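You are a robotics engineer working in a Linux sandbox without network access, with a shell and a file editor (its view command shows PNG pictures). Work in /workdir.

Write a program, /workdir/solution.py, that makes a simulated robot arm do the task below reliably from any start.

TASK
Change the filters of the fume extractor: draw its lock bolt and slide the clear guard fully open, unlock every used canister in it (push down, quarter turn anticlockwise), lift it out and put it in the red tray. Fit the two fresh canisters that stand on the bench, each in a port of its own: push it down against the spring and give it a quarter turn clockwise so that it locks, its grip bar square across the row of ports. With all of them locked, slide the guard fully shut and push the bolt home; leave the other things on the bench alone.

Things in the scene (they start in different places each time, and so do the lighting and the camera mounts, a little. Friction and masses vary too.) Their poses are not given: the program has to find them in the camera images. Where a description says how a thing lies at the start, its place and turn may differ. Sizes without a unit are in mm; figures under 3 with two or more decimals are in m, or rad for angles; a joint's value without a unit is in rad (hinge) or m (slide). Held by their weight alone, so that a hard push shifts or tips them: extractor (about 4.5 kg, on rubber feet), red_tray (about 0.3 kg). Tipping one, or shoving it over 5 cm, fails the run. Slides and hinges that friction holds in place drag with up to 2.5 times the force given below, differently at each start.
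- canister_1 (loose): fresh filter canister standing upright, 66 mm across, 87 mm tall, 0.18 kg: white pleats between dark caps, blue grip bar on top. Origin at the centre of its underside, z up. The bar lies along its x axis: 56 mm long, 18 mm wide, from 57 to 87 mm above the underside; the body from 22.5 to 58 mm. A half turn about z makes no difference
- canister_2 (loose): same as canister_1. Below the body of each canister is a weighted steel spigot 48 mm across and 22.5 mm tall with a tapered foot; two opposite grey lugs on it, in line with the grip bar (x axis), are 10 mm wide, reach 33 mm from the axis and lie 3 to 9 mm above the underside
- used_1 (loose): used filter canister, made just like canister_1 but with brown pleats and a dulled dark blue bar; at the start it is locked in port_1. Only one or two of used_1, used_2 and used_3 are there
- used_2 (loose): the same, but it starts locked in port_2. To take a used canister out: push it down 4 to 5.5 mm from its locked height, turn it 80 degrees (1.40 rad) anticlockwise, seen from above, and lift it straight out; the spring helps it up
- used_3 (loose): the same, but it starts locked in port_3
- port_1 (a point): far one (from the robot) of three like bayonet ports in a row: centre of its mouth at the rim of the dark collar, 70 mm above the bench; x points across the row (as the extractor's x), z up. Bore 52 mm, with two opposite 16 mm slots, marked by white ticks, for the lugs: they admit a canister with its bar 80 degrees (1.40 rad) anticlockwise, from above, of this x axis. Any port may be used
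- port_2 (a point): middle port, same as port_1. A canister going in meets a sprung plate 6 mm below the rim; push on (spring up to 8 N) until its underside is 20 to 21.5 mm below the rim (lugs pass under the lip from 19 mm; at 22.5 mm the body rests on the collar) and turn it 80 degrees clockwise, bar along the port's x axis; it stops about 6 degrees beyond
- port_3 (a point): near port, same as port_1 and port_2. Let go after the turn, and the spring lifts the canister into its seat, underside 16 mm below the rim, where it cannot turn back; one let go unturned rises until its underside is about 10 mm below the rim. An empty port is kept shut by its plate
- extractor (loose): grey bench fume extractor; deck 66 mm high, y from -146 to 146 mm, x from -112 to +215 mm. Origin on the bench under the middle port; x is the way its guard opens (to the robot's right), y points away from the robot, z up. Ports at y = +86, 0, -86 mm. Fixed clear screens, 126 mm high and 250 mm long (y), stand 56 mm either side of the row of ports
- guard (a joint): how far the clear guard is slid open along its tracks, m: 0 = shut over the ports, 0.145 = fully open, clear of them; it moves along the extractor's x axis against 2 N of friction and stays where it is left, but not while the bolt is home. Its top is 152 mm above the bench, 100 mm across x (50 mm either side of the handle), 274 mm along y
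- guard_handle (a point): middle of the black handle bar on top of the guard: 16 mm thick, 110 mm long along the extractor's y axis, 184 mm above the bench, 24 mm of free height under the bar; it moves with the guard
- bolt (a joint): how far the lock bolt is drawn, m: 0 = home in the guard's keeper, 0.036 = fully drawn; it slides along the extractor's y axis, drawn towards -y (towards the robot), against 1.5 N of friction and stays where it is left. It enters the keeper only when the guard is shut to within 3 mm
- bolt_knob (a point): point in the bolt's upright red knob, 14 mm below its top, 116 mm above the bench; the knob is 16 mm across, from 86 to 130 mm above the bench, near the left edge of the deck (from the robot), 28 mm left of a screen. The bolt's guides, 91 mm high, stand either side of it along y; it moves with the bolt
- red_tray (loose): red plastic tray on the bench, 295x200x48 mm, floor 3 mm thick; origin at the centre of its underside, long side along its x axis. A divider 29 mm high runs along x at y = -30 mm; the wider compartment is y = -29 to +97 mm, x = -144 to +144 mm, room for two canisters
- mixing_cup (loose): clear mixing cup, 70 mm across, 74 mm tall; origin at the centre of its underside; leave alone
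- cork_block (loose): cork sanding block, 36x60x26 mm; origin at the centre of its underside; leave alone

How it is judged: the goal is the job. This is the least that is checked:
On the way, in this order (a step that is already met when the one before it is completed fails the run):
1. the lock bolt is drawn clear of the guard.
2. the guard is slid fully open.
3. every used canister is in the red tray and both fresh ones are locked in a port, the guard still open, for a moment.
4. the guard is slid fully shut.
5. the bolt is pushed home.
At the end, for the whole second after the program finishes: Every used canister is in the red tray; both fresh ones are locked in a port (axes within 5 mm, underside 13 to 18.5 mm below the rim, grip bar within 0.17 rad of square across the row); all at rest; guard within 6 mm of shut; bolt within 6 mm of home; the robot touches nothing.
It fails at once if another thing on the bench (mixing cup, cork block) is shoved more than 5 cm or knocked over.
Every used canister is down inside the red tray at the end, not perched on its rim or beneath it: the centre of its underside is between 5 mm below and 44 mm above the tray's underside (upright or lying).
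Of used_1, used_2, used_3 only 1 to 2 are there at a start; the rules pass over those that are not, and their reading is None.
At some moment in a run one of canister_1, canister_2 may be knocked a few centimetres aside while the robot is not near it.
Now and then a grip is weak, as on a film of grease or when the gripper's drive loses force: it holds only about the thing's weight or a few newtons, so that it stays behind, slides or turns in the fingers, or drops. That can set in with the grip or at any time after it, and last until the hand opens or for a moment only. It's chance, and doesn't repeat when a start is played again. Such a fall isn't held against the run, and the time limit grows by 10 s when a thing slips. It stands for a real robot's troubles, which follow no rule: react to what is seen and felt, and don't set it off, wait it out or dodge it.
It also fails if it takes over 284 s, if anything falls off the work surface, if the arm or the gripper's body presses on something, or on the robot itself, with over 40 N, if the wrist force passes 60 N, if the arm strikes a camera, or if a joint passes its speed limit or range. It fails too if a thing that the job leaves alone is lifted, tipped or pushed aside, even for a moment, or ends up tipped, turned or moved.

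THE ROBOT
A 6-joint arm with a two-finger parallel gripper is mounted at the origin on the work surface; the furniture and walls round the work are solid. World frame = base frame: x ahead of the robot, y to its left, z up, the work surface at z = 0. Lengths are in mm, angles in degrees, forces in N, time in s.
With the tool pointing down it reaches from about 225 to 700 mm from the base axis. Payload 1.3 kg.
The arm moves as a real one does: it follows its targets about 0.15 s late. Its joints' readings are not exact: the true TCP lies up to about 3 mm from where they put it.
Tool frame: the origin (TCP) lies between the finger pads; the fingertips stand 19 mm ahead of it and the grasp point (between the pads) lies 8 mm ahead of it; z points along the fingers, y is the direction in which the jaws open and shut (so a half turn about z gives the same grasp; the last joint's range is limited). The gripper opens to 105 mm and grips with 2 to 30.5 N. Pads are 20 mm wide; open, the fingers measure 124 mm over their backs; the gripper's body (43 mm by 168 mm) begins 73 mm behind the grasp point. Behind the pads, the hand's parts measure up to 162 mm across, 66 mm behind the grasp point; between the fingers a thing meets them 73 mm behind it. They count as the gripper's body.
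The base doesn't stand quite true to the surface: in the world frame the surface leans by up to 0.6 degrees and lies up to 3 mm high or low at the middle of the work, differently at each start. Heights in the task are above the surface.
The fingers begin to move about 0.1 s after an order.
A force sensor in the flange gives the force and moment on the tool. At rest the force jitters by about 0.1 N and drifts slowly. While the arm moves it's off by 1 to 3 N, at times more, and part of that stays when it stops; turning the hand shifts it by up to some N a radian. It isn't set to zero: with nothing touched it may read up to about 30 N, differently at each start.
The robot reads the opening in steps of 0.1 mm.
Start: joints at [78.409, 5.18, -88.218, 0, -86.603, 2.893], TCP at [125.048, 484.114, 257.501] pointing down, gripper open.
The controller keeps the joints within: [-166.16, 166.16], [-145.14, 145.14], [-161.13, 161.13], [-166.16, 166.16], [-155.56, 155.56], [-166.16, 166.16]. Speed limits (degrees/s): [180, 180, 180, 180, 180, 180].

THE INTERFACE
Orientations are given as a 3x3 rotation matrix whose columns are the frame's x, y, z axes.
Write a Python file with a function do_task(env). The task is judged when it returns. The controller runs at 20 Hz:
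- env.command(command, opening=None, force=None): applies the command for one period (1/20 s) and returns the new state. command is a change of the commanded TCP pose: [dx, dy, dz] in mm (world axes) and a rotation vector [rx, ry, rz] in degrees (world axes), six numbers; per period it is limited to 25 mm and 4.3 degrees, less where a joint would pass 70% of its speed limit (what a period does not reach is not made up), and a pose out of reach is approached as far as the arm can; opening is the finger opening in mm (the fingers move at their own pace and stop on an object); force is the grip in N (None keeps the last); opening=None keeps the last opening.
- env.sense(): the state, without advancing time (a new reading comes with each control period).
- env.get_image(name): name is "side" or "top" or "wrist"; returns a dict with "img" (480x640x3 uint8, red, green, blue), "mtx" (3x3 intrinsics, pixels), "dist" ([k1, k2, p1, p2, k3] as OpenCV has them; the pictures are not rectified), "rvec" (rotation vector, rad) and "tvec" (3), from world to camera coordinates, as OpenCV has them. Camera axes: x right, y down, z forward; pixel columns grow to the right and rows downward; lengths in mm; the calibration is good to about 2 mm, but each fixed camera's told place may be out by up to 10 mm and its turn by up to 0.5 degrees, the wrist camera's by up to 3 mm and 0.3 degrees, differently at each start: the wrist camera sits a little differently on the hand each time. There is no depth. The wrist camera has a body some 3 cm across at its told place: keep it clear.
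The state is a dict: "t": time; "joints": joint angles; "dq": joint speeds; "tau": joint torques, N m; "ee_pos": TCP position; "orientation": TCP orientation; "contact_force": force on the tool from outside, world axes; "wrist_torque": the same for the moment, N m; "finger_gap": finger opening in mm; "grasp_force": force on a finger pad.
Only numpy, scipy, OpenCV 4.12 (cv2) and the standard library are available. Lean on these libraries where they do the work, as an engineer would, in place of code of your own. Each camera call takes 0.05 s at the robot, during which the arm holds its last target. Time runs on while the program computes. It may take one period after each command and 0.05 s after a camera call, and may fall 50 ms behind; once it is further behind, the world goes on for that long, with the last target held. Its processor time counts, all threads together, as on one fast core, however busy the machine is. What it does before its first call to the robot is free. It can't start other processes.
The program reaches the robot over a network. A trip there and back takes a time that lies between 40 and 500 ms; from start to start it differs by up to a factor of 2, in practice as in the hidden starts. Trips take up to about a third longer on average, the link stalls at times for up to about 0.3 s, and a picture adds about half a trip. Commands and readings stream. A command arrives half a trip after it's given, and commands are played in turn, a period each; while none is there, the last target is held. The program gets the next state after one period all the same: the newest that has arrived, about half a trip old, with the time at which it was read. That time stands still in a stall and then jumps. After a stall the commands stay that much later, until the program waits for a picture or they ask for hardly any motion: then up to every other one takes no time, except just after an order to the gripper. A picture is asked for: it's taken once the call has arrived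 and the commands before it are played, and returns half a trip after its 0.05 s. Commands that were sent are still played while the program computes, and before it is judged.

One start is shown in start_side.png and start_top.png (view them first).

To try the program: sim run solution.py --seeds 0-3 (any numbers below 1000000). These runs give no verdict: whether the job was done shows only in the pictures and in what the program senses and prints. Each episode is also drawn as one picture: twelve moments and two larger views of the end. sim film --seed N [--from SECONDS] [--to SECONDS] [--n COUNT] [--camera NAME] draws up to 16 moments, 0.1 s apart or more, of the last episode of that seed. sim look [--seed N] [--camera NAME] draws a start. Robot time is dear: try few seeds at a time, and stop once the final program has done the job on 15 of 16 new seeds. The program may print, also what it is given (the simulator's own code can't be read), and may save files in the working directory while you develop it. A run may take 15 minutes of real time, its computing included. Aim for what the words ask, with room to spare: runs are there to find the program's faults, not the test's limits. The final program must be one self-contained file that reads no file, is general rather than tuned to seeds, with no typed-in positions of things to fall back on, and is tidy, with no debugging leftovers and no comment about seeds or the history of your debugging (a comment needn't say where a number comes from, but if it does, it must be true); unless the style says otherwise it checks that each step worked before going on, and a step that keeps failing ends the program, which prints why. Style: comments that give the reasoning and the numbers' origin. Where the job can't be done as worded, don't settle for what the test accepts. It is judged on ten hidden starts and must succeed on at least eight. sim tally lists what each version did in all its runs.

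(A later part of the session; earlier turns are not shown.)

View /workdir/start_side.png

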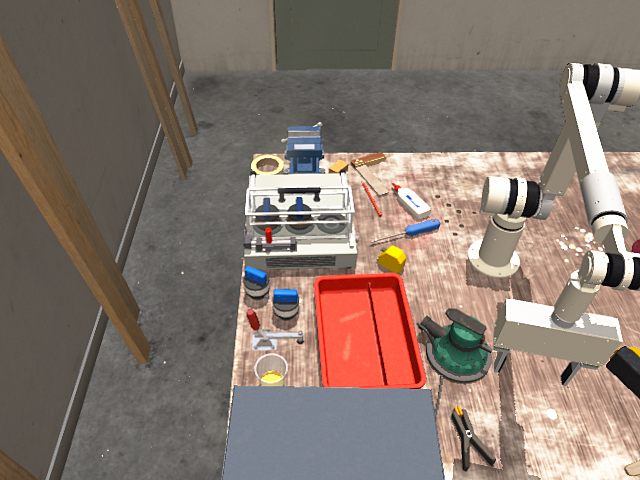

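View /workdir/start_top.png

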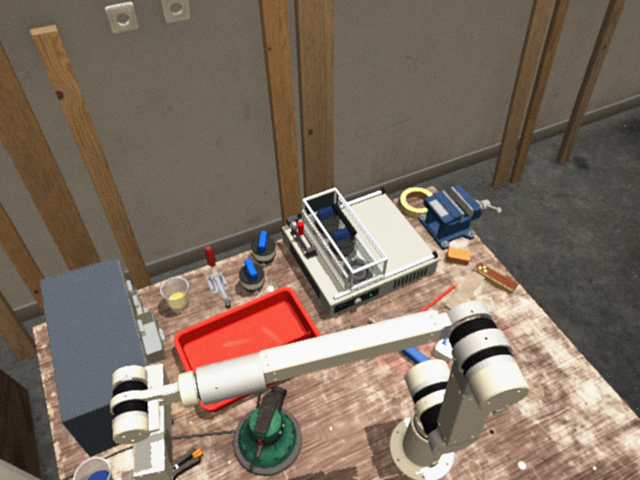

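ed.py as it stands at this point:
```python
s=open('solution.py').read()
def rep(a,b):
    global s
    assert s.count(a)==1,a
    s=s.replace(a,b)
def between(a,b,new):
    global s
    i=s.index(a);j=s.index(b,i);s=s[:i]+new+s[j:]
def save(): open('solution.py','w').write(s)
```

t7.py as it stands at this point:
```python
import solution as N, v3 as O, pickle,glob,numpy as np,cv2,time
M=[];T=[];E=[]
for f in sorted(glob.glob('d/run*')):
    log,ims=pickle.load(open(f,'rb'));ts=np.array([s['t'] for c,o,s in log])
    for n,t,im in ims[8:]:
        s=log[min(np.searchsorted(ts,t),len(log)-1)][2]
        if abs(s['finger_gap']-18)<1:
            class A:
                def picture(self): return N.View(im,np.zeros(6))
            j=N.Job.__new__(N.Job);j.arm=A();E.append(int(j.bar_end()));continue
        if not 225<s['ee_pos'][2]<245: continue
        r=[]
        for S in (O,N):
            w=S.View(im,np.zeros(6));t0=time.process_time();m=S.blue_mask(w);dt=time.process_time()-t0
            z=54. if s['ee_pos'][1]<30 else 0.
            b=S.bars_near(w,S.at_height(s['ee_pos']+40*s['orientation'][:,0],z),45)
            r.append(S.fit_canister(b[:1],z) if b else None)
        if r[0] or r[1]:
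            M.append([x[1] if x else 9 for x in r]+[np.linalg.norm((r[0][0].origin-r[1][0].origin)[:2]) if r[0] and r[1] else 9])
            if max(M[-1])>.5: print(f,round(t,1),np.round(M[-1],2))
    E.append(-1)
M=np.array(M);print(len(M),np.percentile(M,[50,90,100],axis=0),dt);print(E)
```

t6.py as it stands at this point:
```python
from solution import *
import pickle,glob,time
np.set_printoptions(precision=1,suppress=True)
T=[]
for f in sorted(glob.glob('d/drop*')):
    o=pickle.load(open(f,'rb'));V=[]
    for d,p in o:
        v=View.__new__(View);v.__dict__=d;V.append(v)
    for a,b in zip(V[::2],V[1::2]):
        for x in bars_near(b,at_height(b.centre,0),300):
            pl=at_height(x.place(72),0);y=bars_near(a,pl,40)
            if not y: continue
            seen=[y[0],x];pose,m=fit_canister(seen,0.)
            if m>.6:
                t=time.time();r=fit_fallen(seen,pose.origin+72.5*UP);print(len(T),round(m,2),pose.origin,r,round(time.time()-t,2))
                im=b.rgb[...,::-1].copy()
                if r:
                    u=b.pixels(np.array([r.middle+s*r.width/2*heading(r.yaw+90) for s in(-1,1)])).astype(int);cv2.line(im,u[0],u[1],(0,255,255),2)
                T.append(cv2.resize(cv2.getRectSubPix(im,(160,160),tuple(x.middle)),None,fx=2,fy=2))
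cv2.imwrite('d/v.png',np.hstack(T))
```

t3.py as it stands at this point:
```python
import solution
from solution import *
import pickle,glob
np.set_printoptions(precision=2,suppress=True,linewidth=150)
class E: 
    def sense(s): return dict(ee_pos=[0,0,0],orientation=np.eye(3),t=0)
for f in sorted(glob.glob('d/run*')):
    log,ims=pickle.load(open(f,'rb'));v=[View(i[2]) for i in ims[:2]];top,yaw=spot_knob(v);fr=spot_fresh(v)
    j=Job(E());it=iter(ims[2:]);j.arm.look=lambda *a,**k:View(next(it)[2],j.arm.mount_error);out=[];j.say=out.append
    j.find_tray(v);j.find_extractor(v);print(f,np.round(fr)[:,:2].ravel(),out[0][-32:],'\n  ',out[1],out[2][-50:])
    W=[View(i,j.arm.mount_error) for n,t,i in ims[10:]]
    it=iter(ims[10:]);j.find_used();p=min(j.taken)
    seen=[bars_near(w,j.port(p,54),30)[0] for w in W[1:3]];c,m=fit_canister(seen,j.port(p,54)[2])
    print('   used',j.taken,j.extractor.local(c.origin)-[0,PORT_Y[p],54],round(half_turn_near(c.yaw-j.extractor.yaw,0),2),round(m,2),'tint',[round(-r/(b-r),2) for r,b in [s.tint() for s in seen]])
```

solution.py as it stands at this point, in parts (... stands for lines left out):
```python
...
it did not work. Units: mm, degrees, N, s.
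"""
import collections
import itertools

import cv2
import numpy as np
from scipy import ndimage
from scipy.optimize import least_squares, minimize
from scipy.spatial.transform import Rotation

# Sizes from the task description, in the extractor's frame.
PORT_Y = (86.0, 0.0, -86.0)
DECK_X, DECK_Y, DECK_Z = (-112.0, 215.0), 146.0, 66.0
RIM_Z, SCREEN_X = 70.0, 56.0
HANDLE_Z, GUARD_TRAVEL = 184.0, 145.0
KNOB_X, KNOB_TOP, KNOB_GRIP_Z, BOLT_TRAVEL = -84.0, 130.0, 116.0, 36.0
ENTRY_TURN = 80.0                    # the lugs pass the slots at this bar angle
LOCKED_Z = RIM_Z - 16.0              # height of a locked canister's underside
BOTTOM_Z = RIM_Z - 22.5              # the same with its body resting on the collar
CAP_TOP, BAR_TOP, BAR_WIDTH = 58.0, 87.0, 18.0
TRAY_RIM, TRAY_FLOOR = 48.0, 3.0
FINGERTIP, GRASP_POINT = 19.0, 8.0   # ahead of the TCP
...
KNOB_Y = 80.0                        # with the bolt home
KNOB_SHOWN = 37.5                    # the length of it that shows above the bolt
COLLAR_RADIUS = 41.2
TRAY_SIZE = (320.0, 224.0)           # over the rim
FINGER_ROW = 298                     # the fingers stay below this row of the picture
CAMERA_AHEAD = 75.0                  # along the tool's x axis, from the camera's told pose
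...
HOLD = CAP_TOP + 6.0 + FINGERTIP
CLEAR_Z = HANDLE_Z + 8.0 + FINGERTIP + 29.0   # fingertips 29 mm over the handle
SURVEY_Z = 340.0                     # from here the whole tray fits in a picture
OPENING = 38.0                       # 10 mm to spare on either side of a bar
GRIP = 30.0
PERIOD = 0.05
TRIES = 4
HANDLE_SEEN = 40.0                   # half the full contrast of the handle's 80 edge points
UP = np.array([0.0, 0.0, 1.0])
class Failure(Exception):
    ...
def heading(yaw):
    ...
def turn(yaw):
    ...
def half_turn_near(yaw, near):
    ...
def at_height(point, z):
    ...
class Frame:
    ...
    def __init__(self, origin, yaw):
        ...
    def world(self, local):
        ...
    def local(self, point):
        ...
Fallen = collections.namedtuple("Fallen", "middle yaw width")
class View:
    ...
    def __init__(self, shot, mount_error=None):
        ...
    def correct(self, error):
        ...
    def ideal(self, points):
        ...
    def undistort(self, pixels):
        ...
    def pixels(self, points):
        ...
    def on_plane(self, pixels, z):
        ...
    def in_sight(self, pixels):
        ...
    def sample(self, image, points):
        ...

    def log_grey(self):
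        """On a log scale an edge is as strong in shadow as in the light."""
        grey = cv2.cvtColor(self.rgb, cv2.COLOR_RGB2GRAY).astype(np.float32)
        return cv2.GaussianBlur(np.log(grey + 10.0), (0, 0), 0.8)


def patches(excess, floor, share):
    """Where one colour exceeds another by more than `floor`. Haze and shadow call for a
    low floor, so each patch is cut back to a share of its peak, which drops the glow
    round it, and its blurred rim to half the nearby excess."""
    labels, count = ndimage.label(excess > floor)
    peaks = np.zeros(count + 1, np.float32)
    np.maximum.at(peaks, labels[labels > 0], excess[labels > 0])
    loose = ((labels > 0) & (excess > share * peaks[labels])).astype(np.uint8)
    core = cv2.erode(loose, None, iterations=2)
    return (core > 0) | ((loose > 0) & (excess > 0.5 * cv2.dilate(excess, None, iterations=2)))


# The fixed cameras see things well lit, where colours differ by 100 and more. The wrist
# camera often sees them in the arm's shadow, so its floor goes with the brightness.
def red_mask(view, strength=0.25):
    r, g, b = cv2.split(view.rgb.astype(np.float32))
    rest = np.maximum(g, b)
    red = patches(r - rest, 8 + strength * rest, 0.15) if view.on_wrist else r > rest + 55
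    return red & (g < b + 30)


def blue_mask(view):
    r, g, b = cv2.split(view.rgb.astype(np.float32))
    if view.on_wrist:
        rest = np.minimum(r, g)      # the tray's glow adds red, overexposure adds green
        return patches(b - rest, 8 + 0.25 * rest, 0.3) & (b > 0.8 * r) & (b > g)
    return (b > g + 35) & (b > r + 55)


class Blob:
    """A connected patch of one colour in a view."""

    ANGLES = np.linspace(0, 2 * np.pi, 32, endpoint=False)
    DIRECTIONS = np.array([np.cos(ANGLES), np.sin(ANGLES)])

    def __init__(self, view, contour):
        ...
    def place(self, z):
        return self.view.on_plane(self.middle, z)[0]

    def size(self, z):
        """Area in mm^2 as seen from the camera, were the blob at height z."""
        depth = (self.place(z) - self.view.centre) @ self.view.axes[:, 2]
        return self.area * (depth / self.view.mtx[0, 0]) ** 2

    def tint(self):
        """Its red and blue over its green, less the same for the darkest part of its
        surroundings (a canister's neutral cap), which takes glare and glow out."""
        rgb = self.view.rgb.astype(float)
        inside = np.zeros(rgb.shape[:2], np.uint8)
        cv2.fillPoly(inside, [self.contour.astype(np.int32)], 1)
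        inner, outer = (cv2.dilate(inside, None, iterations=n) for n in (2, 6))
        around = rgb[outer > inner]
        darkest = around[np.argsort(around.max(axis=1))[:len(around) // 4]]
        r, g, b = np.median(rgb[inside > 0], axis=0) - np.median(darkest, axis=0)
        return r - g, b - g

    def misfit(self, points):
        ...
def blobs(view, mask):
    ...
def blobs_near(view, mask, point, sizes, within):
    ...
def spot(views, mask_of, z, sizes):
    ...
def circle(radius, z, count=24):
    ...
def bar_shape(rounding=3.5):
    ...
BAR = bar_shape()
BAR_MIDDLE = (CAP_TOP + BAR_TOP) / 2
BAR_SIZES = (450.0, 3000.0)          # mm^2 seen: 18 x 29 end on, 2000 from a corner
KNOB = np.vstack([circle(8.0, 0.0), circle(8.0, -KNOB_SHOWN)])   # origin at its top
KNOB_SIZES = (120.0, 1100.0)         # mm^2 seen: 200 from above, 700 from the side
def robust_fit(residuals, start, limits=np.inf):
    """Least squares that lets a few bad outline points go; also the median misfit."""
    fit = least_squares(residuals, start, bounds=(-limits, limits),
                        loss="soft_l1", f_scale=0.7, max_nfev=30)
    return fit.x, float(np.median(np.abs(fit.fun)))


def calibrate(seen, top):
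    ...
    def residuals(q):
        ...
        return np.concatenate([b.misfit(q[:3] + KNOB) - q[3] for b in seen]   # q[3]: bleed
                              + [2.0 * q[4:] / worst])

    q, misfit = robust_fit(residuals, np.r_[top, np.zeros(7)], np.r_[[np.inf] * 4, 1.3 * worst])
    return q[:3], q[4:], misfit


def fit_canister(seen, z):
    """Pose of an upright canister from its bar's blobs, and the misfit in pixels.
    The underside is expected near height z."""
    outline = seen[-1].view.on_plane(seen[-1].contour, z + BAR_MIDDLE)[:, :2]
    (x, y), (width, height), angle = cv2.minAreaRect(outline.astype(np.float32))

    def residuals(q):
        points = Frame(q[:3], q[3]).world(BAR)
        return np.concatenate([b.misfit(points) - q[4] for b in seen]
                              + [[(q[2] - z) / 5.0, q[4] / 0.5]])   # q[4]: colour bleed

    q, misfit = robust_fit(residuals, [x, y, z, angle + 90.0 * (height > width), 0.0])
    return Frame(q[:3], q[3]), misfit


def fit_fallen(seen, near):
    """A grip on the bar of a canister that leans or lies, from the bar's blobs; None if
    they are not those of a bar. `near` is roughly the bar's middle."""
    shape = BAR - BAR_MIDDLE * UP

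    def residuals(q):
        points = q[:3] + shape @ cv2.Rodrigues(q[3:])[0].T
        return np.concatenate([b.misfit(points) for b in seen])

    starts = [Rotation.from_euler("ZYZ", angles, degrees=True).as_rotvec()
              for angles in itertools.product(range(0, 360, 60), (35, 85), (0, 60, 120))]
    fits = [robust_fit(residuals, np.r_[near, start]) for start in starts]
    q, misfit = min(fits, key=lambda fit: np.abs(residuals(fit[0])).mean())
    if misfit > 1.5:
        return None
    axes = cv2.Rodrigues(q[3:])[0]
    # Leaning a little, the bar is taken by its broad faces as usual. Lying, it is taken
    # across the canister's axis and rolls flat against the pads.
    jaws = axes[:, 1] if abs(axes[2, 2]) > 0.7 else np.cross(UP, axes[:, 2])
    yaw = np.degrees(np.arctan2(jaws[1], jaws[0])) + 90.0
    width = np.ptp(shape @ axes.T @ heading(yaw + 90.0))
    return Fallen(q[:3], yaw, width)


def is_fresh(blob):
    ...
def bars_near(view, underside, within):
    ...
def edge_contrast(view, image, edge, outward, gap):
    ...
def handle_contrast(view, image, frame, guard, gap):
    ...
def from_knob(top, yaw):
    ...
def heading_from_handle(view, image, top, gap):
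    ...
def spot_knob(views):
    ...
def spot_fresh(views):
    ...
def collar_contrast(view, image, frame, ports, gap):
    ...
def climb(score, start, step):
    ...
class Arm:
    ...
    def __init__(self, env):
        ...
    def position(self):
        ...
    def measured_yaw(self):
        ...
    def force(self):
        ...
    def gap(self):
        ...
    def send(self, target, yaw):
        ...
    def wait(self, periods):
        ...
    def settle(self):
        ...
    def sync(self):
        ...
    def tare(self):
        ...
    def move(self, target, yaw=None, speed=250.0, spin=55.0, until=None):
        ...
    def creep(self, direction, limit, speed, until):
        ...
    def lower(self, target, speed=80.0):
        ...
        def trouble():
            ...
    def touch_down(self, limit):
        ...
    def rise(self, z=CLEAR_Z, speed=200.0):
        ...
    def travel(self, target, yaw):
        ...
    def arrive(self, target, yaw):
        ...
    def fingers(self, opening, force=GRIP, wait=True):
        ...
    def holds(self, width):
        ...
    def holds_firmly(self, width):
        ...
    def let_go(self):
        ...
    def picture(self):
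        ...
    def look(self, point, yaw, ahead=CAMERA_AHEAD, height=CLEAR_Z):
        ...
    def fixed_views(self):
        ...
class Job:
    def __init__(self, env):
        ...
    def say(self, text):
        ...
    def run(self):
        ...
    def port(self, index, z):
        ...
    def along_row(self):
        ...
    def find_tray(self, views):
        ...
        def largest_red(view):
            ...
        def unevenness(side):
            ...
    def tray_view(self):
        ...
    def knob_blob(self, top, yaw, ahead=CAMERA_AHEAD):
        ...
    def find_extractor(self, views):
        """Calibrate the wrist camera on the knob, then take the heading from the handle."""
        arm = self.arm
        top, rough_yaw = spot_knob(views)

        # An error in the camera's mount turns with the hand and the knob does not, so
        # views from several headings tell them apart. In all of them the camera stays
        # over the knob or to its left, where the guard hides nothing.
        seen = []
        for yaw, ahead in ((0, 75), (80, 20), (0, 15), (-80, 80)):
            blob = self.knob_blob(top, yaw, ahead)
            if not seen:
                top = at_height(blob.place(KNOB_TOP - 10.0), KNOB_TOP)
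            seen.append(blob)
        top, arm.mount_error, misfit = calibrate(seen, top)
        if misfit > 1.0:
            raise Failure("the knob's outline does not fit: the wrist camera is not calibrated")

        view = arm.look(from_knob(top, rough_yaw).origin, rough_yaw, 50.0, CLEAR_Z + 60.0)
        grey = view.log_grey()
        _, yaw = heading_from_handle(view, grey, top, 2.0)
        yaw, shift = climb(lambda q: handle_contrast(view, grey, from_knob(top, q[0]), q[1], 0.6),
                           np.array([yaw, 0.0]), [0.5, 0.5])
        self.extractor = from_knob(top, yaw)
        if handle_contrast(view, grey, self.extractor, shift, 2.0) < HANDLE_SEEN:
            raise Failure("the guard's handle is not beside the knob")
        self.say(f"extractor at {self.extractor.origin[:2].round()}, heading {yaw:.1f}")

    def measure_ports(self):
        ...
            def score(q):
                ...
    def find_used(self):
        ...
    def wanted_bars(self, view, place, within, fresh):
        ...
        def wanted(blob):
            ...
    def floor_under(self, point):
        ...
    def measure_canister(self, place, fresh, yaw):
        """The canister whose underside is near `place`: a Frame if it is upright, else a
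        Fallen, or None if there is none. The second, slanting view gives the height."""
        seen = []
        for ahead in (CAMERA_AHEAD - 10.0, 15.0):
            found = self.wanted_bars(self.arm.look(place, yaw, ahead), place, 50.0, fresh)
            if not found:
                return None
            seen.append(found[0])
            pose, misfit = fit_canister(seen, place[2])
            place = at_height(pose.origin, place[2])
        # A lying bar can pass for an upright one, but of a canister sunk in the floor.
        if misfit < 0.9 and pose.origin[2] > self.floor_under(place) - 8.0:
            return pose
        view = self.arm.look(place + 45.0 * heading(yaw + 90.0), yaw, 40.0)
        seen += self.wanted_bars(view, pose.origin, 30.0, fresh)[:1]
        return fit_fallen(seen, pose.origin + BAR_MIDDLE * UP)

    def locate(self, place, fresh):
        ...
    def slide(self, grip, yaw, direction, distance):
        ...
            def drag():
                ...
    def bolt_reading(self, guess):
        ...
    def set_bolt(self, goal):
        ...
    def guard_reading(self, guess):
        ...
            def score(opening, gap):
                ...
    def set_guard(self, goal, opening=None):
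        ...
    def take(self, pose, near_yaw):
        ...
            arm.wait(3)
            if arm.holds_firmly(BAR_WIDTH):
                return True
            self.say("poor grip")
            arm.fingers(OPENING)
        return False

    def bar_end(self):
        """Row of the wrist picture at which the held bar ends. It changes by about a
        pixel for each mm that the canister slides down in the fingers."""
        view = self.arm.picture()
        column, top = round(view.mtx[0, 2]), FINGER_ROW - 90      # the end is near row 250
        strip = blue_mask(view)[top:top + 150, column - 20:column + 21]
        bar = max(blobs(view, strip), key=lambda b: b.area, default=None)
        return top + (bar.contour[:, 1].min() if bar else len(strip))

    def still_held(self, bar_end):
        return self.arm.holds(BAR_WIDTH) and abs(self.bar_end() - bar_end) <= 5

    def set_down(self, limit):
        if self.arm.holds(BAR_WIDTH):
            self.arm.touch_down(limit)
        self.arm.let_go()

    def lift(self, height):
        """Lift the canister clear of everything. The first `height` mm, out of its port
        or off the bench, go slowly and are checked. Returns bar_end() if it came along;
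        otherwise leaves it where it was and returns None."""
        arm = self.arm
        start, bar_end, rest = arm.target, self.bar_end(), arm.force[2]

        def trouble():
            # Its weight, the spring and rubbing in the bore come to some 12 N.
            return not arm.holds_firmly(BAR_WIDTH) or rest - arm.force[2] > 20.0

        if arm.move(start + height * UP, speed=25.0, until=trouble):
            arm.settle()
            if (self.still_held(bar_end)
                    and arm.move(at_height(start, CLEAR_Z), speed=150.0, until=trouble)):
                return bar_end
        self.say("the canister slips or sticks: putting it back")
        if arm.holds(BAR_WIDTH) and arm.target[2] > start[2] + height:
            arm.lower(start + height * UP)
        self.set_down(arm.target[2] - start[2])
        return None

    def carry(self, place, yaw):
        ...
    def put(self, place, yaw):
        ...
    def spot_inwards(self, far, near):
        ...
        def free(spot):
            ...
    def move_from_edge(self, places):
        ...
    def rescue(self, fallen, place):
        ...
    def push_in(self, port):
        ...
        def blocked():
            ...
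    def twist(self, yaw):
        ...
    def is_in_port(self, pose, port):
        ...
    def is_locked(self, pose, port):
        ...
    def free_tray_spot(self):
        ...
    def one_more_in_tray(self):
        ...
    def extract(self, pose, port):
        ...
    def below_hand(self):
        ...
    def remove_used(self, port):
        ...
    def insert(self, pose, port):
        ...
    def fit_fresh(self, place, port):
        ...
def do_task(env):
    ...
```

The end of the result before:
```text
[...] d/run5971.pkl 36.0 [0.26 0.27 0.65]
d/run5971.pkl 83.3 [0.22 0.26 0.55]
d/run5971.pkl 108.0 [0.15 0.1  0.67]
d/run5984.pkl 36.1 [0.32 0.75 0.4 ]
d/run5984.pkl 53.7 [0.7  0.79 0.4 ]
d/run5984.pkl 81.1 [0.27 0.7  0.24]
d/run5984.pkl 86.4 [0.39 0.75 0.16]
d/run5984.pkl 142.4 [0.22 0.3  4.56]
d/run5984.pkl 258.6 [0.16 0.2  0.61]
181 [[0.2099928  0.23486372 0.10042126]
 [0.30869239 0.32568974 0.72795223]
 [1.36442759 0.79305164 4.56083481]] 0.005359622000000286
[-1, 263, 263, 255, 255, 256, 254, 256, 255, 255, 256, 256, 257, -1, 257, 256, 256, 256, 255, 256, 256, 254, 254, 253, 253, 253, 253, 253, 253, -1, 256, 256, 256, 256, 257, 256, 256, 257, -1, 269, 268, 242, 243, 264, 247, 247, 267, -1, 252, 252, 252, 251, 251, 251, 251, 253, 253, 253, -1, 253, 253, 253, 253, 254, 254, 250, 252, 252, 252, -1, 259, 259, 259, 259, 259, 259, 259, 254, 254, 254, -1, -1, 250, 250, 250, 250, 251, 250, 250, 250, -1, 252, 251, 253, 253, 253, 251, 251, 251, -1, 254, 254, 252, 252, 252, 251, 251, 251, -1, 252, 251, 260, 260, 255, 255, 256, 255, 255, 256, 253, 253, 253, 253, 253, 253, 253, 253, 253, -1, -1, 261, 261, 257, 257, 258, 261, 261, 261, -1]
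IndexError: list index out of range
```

```bash
cd /workdir; cat > t8.py <<'E'
import solution as N, v3 as O, pickle,numpy as np,cv2
C=[]
for k,t0 in [(13639,34.5),(13639,80.6),(5984,36.1),(5984,142.4),(2595,34.3),(2595,67.),(2595,70.2),(2304,118.8),(2304,122.3)]:
    log,ims=pickle.load(open(f'd/run{k}.pkl','rb'));n,t,im=min(ims,key=lambda i:abs(i[1]-t0))
    w=N.View(im,np.zeros(6));m=O.blue_mask(w);b=min([b for b in N.blobs(w,m) if b.area>800],key=lambda b:abs(b.middle[0]-311));c=b.middle.round();c[1]=min(c[1],300)
    r,g,bb=cv2.split(w.rgb.astype('f'));ex=np.dstack([np.clip(bb-np.minimum(r,g),0,255).astype('uint8')]*3)
    T=[w.rgb[...,::-1].copy(),ex]
    for S in (O,N):
        a=w.rgb[...,::-1].copy();a[S.blue_mask(w)]=(0,255,0);T.append(a)
    C.append(np.vstack([cv2.resize(cv2.getRectSubPix(a,(131,171),tuple(c)),None,fx=1.6,fy=1.6) for a in T]))
    x,y=c.astype(int);print(k,t0,ex[y-85:y+85:6,x,0],ex[y,x-42:x+43:4,0])
cv2.imwrite('d/v.png',np.hstack(C))
E
python3 t8.py
```

View /workdir/d/v.png

```text
13639 34.5 [ 11   4  10   9  23  66 103 112  67  67  69  67  70  54  52  53  52  53
  50  50  48  48  47  47  45   4  12   5   9] [ 5  6  5  5  6 15 42 48 52 54 52 52 54 52 50 39  7  6  7  7  7  6]
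13639 80.6 [ 11   5  11   8  52 130 166 169 120 123 123 125 125  99  98  97  97  95
  97  94  93  91  89  89  87  27  11   8   7] [ 7  9  9  9  9 19 80 91 96 98 98 98 98 99 92 81 40 11 10  9  9 10]
5984 36.1 [ 15   2   9  10  21  67  96  99  99  99 100  53  57  56  57  55  54  54
  53  53  41  41  39  39  32   4   3   6  13] [ 7  8  8  7  9 15 38 47 52 56 56 57 57 57 51 35  8  9  8  6  8  7]
5984 142.4 [ 16   9  12  11  38  65 145 150 152 155 156 151  97  97  97  97  95  94
  93  90  87  73  70  69  64   5   4   5   7] [ 9 11 11 12 12 21 69 85 94 95 96 97 97 96 90 73 20 13 13 13 12 11]
2595 34.3 [  8   7   4   5  29  52  94  98  99  99  99  99  98  98  97  99  99  99
  99  98  98 100  99  99  46   2   4   3   0] [  6   5   6   6   6   0  56  86  98  98  99  99 100  99  90  75  12   4
   6   6   5   6]
2595 67.0 [  0   5   6   5   5  80  82  83  85 107 153 162 166 167 144 143 145 143
 143 144 143 143 143 143 144 144 144 143 143] [  5   4 103 119 128 136 144 144 144 143 144 144 145 166 167 167 166 155
 145 102   1   5]
2595 70.2 [ 0  3  5  4  4 49 51 51 54 63 84 88 93 94 91 91 92 92 92 92 91 93 92 92
 91 90 90 93 92] [ 4  4 67 78 83 89 92 91 89 92 94 93 93 92 92 94 90 84 78 58  0  3]
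2304 118.8 [  0   0   0  14  17  14 107 171 176 170 162 163 165 167 167 170 171 174
 176 109 105  93   7   8   6   3   0   0   0] [ 19  19  22  23  24  25  75 175 178 174 170 168 167 169 179 167  22  27
  25  23  22  22]
2304 122.3 [ 14   3   1  18  21  24  22 134 137 145 150 166 170 163 158 158 157 159
 175 163 162 162 160 161 159 159 158 157 157] [ 44  57 177 172 167 163 161 161 160 158 159 156 155 155 152 153 162 168
 167  52  50  48]
```

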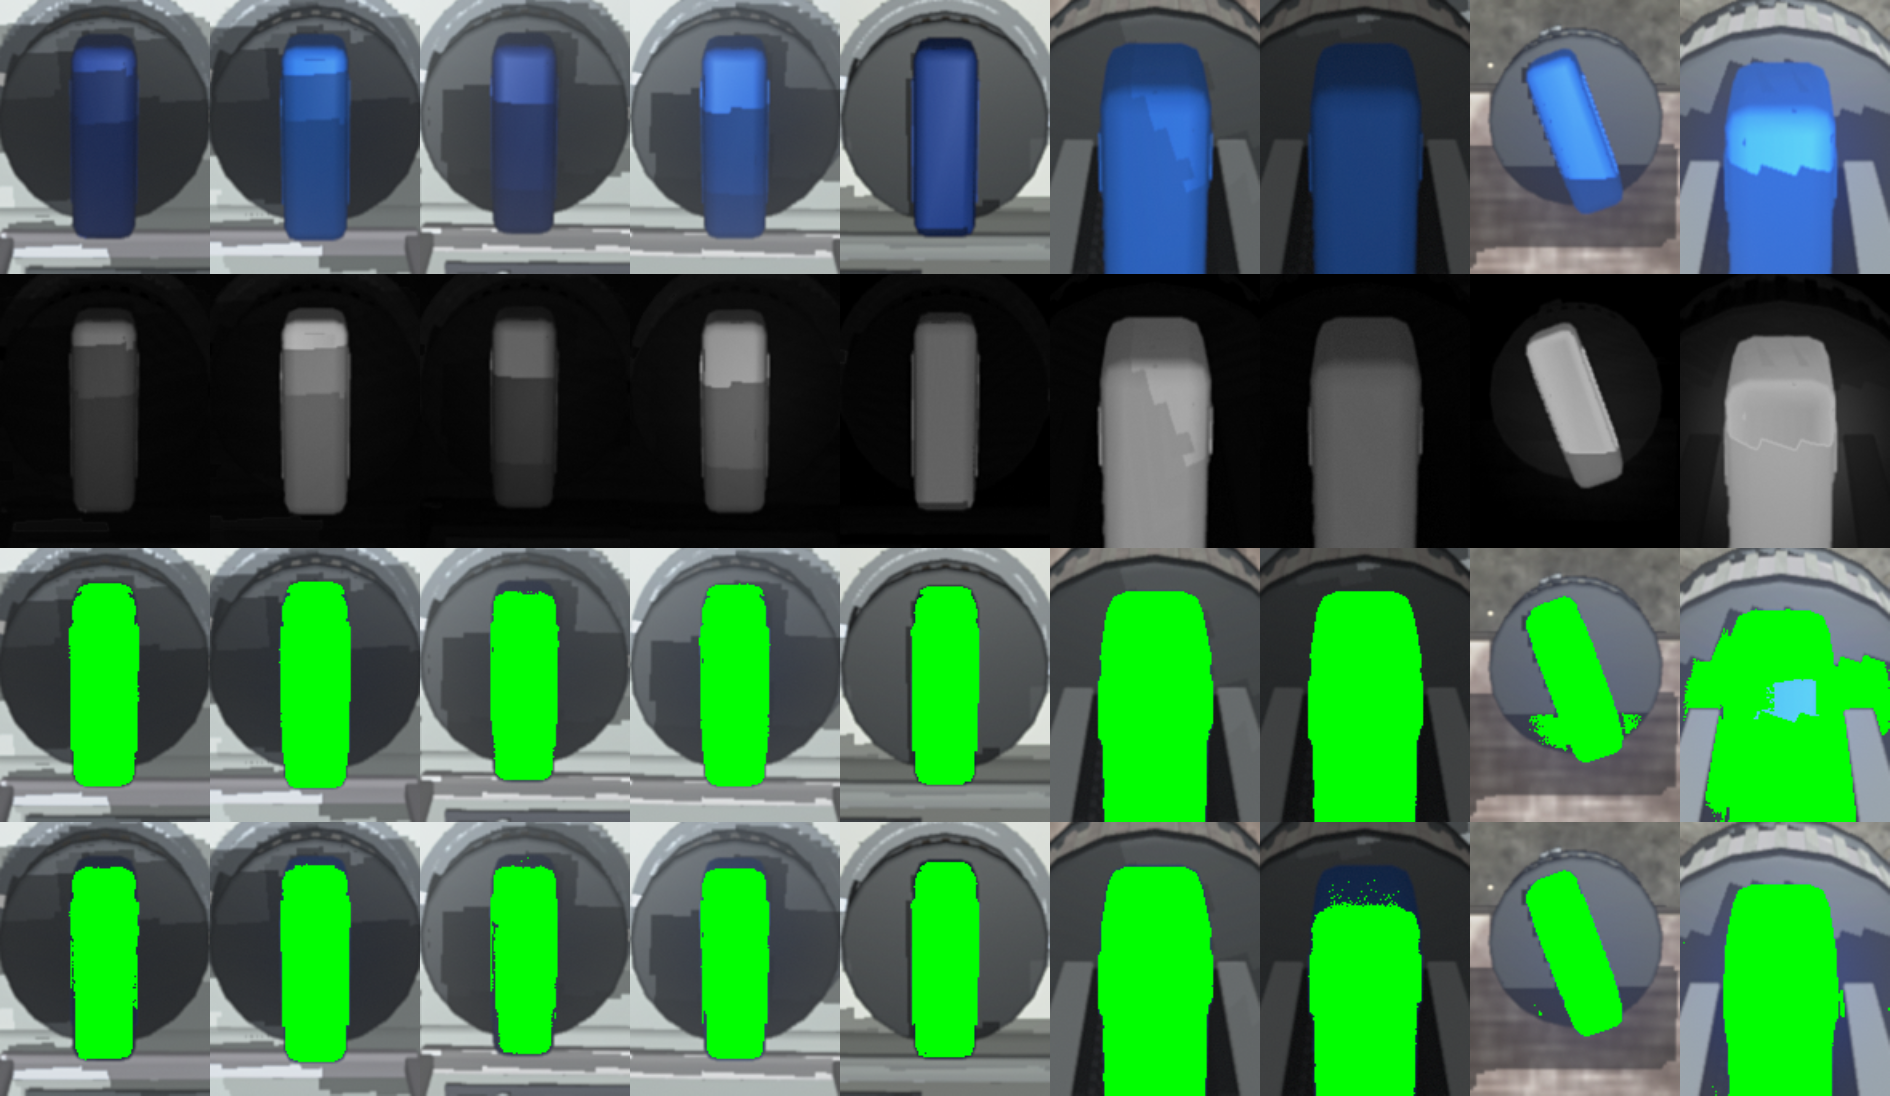

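```bash
cd /workdir; python3 - <<'E'
from ed import *
between("def patches(","# The fixed cameras see",'''def patches(excess, floor):
    """Where one colour exceeds another by more than `floor`. Haze and shadow call for a
    low floor, so the blurred rim is trimmed back to half the nearby excess."""
    loose = (excess > floor).astype(np.uint8)
    core = cv2.erode(loose, None, iterations=2)
    return (core > 0) | ((loose > 0) & (excess > 0.5 * cv2.dilate(excess, None, iterations=2)))


''')
rep("from scipy import ndimage\n","")
rep("8 + strength * rest, 0.15)","8 + strength * rest)")
between("        rest = np.minimum(r, g)","    return (b > g + 35)",'''        rest = np.minimum(r, g)      # the tray's glow adds red, overexposure adds green
        # The top-hat, wider than a bar, takes away the smooth glow round a sunlit one.
        excess = cv2.morphologyEx(cv2.blur(np.maximum(b - rest, 0), (2, 2), anchor=(0, 0)) if 0 else np.maximum(b - rest, 0), cv2.MORPH_TOPHAT, np.ones((91, 91), np.uint8))
        return patches(excess, 8 + 0.15 * rest) & (b > 0.8 * r) & (b > g)
''')
rep("cv2.blur(np.maximum(b - rest, 0), (2, 2), anchor=(0, 0)) if 0 else np.maximum(b - rest, 0), cv2.MORPH_TOPHAT, np.ones((91, 91), np.uint8))","np.maximum(b - rest, 0), cv2.MORPH_TOPHAT,\n                                  np.ones((91, 91), np.uint8))")
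between("    def bar_end(","    def set_down(",'''    def in_hand(self):
        """The edges in the part of the wrist picture that shows the held canister's
        front: pleats, cap and the end of the bar. Capped, all count alike in any light."""
        view = self.arm.picture()
        grey, column = view.log_grey(), round(view.mtx[0, 2])
        edges = np.hypot(cv2.Sobel(grey, -1, 1, 0), cv2.Sobel(grey, -1, 0, 1))
        return np.minimum(edges, 0.5)[FINGER_ROW - 105:FINGER_ROW + 25, column - 50:column + 51]

    def still_held(self, before):
        """Whether the canister sits in the fingers as it did. Its picture moves by about a
        pixel for each mm that it slides down, and more if it swings."""
        if not self.arm.holds(BAR_WIDTH):
            return False
        match = cv2.matchTemplate(self.in_hand(), before[25:-25], cv2.TM_CCOEFF_NORMED)
        return abs(match.argmax() - 25) <= 5

''')
import ed
ed.s=ed.s.replace("self.bar_end()","self.in_hand()").replace("Returns bar_end()","Returns in_hand()").replace("bar_end","seat")
save()
E
cat > t9.py <<'E'
import solution as N,pickle,glob,numpy as np,cv2
for f in sorted(glob.glob('d/run*')):
    log,ims=pickle.load(open(f,'rb'));ts=np.array([s['t'] for c,o,s in log]);ref=None;out=[]
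    for n,t,im in ims[8:]:
        s=log[min(np.searchsorted(ts,t),len(log)-1)][2]
        if abs(s['finger_gap']-18)<1:
            class A:
                def picture(self): return N.View(im,np.zeros(6))
            j=N.Job.__new__(N.Job);j.arm=A();e=j.in_hand()
            if ref is None: ref=e
            else:
                m=cv2.matchTemplate(e,ref[25:-25],cv2.TM_CCOEFF_NORMED).ravel();k=m.argmax();out.append('%d(%.2f/%.2f)'%(k-25,m[k],np.r_[m[:20],m[31:]].max()))
        else: ref=None
    print(f,*out)
E
python3 t9.py; sed -i '/if abs(s\[.finger_gap.\]-18)<1:/,/E.append(int/c\        if abs(s["finger_gap"]-18)<1: continue' t7.py; sed -i 's/>\.5: print/>.7: print/' t7.py; python3 t7.py; sed -i 's/^    j=Job(E())/    if "2304" in f: pass\n    j=Job(E())/' t3.py; python3 t3.py 2>&1| sed 's/np.float64//g' | grep -e used -e Err -e Fail; python3 t8.py >/dev/null
```

View /workdir/d/v.png

```text
d/run13639.pkl
d/run1688.pkl -1(0.91/0.31) 0(0.92/0.30) -2(0.91/0.50) 0(0.95/0.36) 0(0.91/0.40) 0(0.99/0.42) 0(0.89/0.38)
d/run2304.pkl 0(0.89/0.28) 0(0.91/0.33) 0(0.91/0.27) 0(0.92/0.29) 0(0.89/0.26) 0(0.89/0.26) 0(0.90/0.29) 0(0.91/0.28)
d/run259.pkl 0(0.88/0.31) 0(0.97/0.26) 0(0.86/0.29) 0(0.97/0.30) 0(0.81/0.35)
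d/run2595.pkl 0(0.92/0.36) 0(0.99/0.33) 0(0.90/0.35) 0(0.89/0.16) 0(0.75/0.27)
d/run2980.pkl 0(0.94/0.40) -1(0.91/0.35) 0(0.96/0.36) 0(0.91/0.34) 0(0.98/0.35) 0(0.96/0.34)
d/run3232.pkl 0(0.83/0.28) 0(0.84/0.29) 0(0.89/0.24) -4(0.53/0.40) 0(0.96/0.43) 0(0.74/0.34)
d/run3914.pkl 0(0.89/0.47) 0(0.89/0.47) 0(0.84/0.23) 0(0.70/0.25) 0(0.99/0.36) 0(0.87/0.42)
d/run452.pkl
d/run4820.pkl 0(0.89/0.25) 0(0.94/0.30) 0(0.85/0.27) 0(0.94/0.19) 0(0.84/0.17)
d/run5455.pkl -1(0.95/0.59) 0(0.80/0.35) 0(0.83/0.35) 0(0.99/0.34) 0(0.99/0.36)
d/run5971.pkl 0(0.94/0.39) 0(0.96/0.25) 0(0.87/0.25) 0(0.94/0.23) 0(0.79/0.25)
d/run5984.pkl 0(0.98/0.30) 0(0.95/0.28) 0(0.91/0.21) 0(0.80/0.21) 0(0.76/0.32) 0(0.74/0.28) 0(0.83/0.22) 0(0.73/0.28) 0(0.74/0.29) 0(0.71/0.32) 0(0.82/0.19) 0(0.69/0.30)
d/run6039.pkl
d/run9015.pkl 0(0.96/0.34) 0(0.96/0.32) 0(0.76/0.32) 0(0.96/0.31) 0(0.85/0.37)
d/run2304.pkl 118.8 [ 1.22  1.8  10.53]
d/run2304.pkl 129.6 [ 0.6   1.67 15.87]
d/run2304.pkl 145.3 [ 1.36  1.62 12.14]
d/run2304.pkl 161.2 [ 1.24  1.51 11.85]
d/run2304.pkl 177.1 [ 1.36  1.6  18.  ]
d/run5984.pkl 36.1 [0.32 0.22 4.37]
d/run5984.pkl 81.1 [0.27 0.31 4.29]
d/run5984.pkl 258.6 [0.16 0.23 0.8 ]
181 [[ 0.2099928   0.2314266   0.07079602]
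 [ 0.30869239  0.31677195  0.30457044]
 [ 1.36442759  1.79770202 17.99869633]] 0.0065491719999997144
[-1, -1, -1, -1, -1, -1, -1, -1, -1, -1, -1, -1, -1, -1, -1]
IndexError: list index out of range
```

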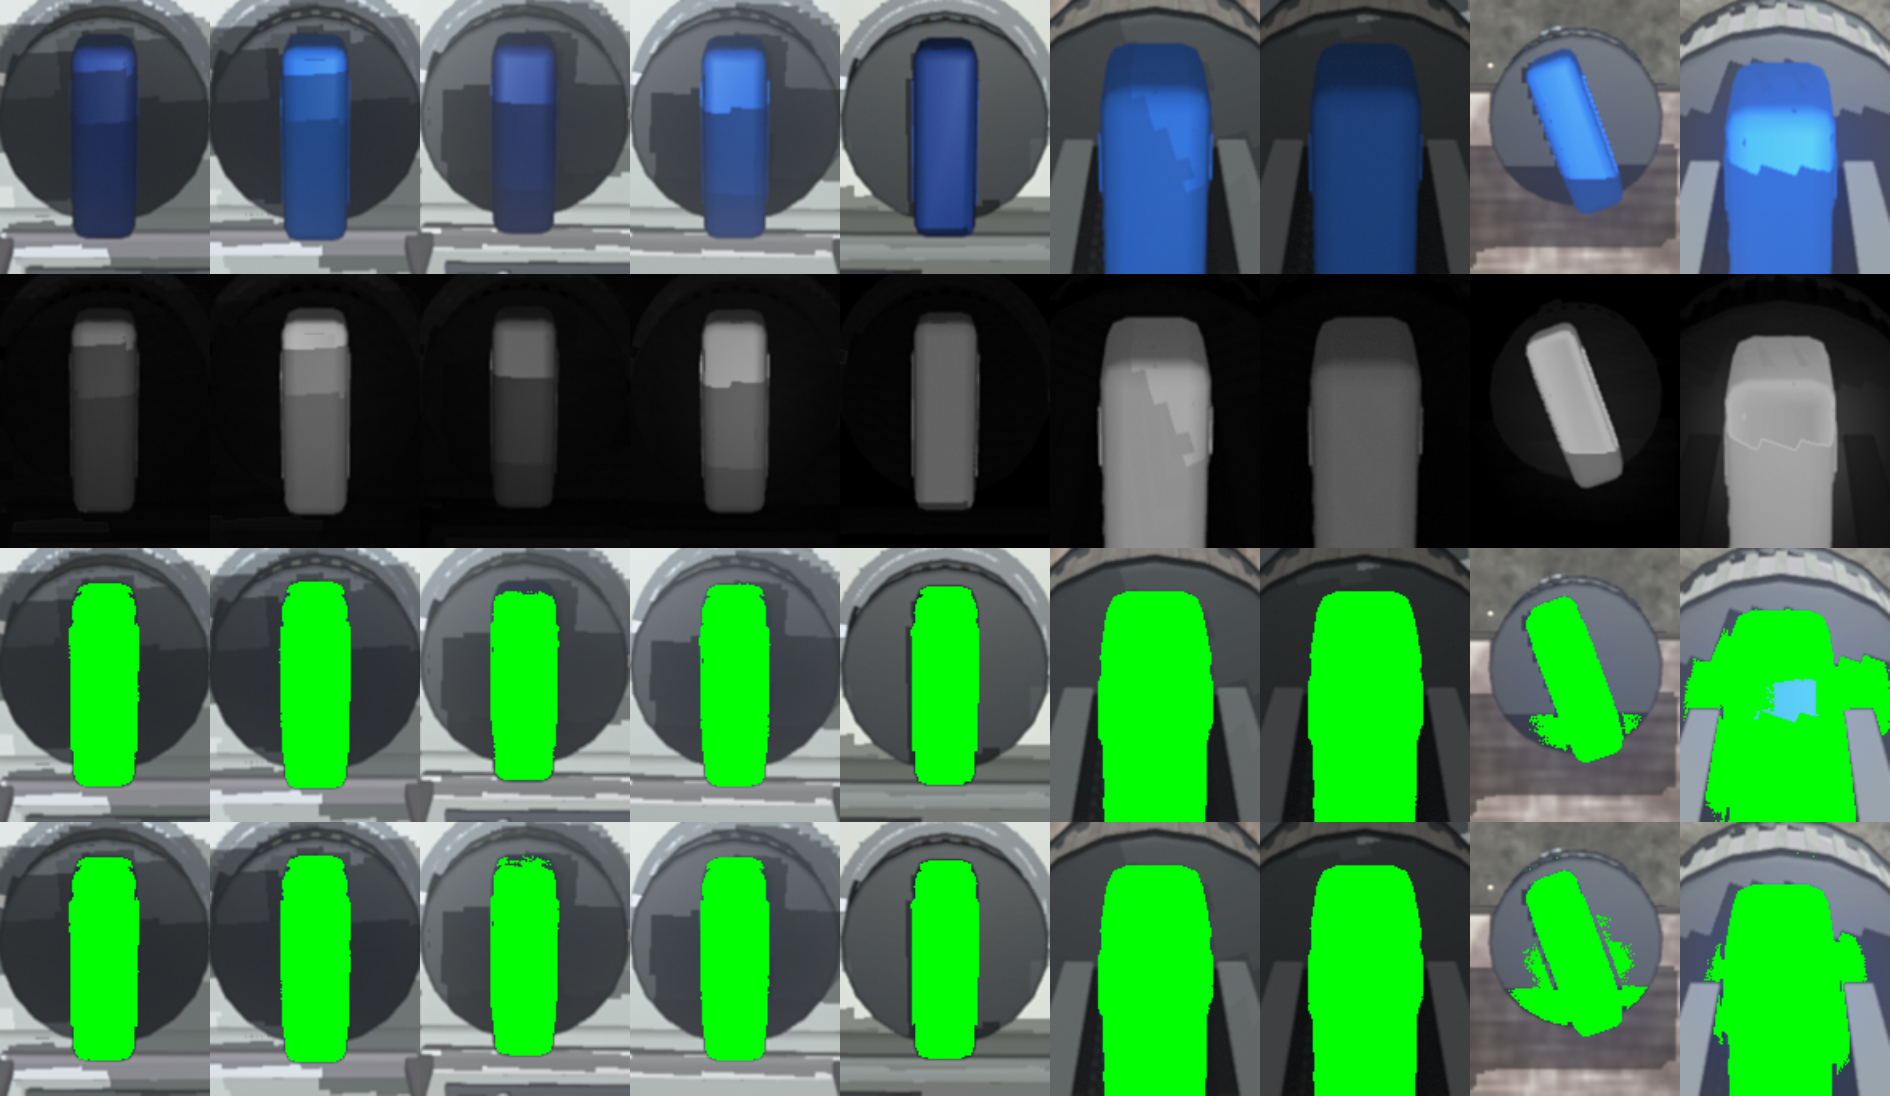

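```bash
cd /workdir; python3 - <<'E'
from ed import *
between("def blue_mask(","class Blob:",'''def blueness(view):
    """Blue over the lesser of red and green: the tray's glow adds red to a bar, and
    overexposure adds green."""
    r, g, b = cv2.split(view.rgb.astype(np.float32))
    return (b - np.minimum(r, g)) * ((b > 0.8 * r) & (b > g))


def blue_mask(view):
    r, g, b = cv2.split(view.rgb.astype(np.float32))
    if not view.on_wrist:
        return (b > g + 35) & (b > r + 55)
    # A bar's darkest face is a fifth as blue as its sunlit top; the glow round it less.
    excess = blueness(view)
    glow = 0.15 * cv2.dilate(excess, np.ones((61, 61), np.uint8))
    return patches(excess, np.maximum(8 + 0.15 * np.minimum(r, g), glow))


''')
rep('''        inside = np.zeros(rgb.shape[:2], np.uint8)
        cv2.fillPoly(inside, [self.contour.astype(np.int32)], 1)
''','''        inside = self.mask()
''')
rep('''    def tint(self):''','''    def mask(self):
        blank = np.zeros(self.view.rgb.shape[:2], np.uint8)
        return cv2.fillPoly(blank, [self.contour.astype(np.int32)], 1)

    def bluest(self, share):
        """The part of it that has at least this share of its peak blueness."""
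        excess = blueness(self.view) * self.mask()
        parts = blobs(self.view, excess > share * excess.max())
        return max(parts, key=lambda part: part.area, default=self)

    def tint(self):''')
rep('''    """Least squares that lets a few bad outline points go; also the median misfit."""''','''    """Least squares that lets a few bad outline points go; also the mean misfit."""''')
rep("float(np.median(np.abs(fit.fun)))","float(np.mean(np.abs(fit.fun)))")
rep("min(fits, key=lambda fit: np.abs(residuals(fit[0])).mean())","min(fits, key=lambda fit: fit[1])")
rep("    if misfit > 1.5:\n        return None","    if misfit > 2.0:\n        return None")
between("def fit_canister(","def fit_fallen(",'''def fit_upright(seen, z):
    """Pose of an upright canister from its bar's blobs, and the misfit in pixels.
    The underside is expected near height z."""
    outline = seen[-1].view.on_plane(seen[-1].contour, z + BAR_MIDDLE)[:, :2]
    (x, y), (width, height), angle = cv2.minAreaRect(outline.astype(np.float32))

    def residuals(q):
        points = Frame(q[:3], q[3]).world(BAR)
        return np.concatenate([b.misfit(points) - q[4] for b in seen]
                              + [[(q[2] - z) / 5.0, q[4] / 0.5]])   # q[4]: colour bleed

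    q, misfit = robust_fit(residuals, [x, y, z, angle + 90.0 * (height > width), 0.0])
    return Frame(q[:3], q[3]), misfit


def fit_canister(seen, z):
    """fit_upright(), with the blobs cut back if an overexposed bar's glow spoils the fit."""
    fits = []
    for share in (0.0, 0.22, 0.32):
        fits.append(fit_upright([blob.bluest(share) for blob in seen], z))
        if fits[-1][1] < 0.5:
            break
    return min(fits, key=lambda fit: fit[1])


''')
rep("if misfit < 0.9 and","if misfit < 1.1 and")
rep("        if misfit > 1.0:","        if misfit > 1.2:")
save()
E
cat > t7.py <<'E'
import solution as N, v3 as O, pickle,glob,numpy as np,cv2,time
M=[]
for f in sorted(glob.glob('d/run*')):
    log,ims=pickle.load(open(f,'rb'));ts=np.array([s['t'] for c,o,s in log]);prev=None
    for n,t,im in ims[8:]:
        s=log[min(np.searchsorted(ts,t),len(log)-1)][2];p,prev=prev,(s,im)
        if p is None or abs(s['finger_gap']-38)>1 or not 230<s['ee_pos'][2]<245 or abs(np.linalg.norm(s['ee_pos']-p[0]['ee_pos'])-50)>12: continue
        r=[];z=54. if s['ee_pos'][1]<30 else 0.;pl=N.at_height(s['ee_pos']+15*s['orientation'][:,0],z)
        for S in (O,N):
            t0=time.process_time();b=[S.bars_near(S.View(i,np.zeros(6)),pl,25)[:1] for i in (p[1],im)]
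            r.append(S.fit_canister(b[0]+b[1],z) if b[0] and b[1] else None);dt=time.process_time()-t0
        if r[0] and r[1]:
            d=r[1][0].origin-r[0][0].origin;M.append([r[0][1],r[1][1],np.hypot(*d[:2]),abs(d[2]),dt])
            if M[-1][1]>.55 or M[-1][2]>.5 or M[-1][3]>2: print(f,round(t,1),np.round(M[-1],2),r[0][0].origin.round(1),r[1][0].origin.round(1))
        elif r[0] or r[1]: print('miss',f,t,r)
M=np.array(M);print(len(M),np.percentile(M,[50,90,100],axis=0).round(2))
E
python3 t7.py; python3 t6.py
```

```text
d/run5984.pkl 81.1 [0.6  0.33 0.04 2.07 0.02] [510.8 -73.   53.3] [510.8 -73.   51.2]
84 [[0.22 0.33 0.03 0.28 0.02]
 [0.32 0.39 0.08 0.8  0.04]
 [0.6  0.43 0.14 2.07 0.05]]
0 3.22 [415.7  70.9 -31.5] Fallen(middle=array([415.5,  71.6,  51.8]), yaw=np.float64(85.65161621110498), width=np.float64(53.107812820995555)) 0.43
1 1.4 [415.1  72.  -19.8] Fallen(middle=array([414.5,  72.1,  51. ]), yaw=np.float64(83.58467805138504), width=np.float64(53.23323808215794)) 0.44
2 1.55 [519.3  52.9 -23.5] Fallen(middle=array([517.6,  52.8,  46.1]), yaw=np.float64(1.9029215554397183), width=np.float64(56.025357897519015)) 0.44
3 2.22 [363.2 165.2 -25.6] Fallen(middle=array([363.2, 164.3,  51.4]), yaw=np.float64(-21.64879722611981), width=np.float64(51.485311383423394)) 0.52
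```

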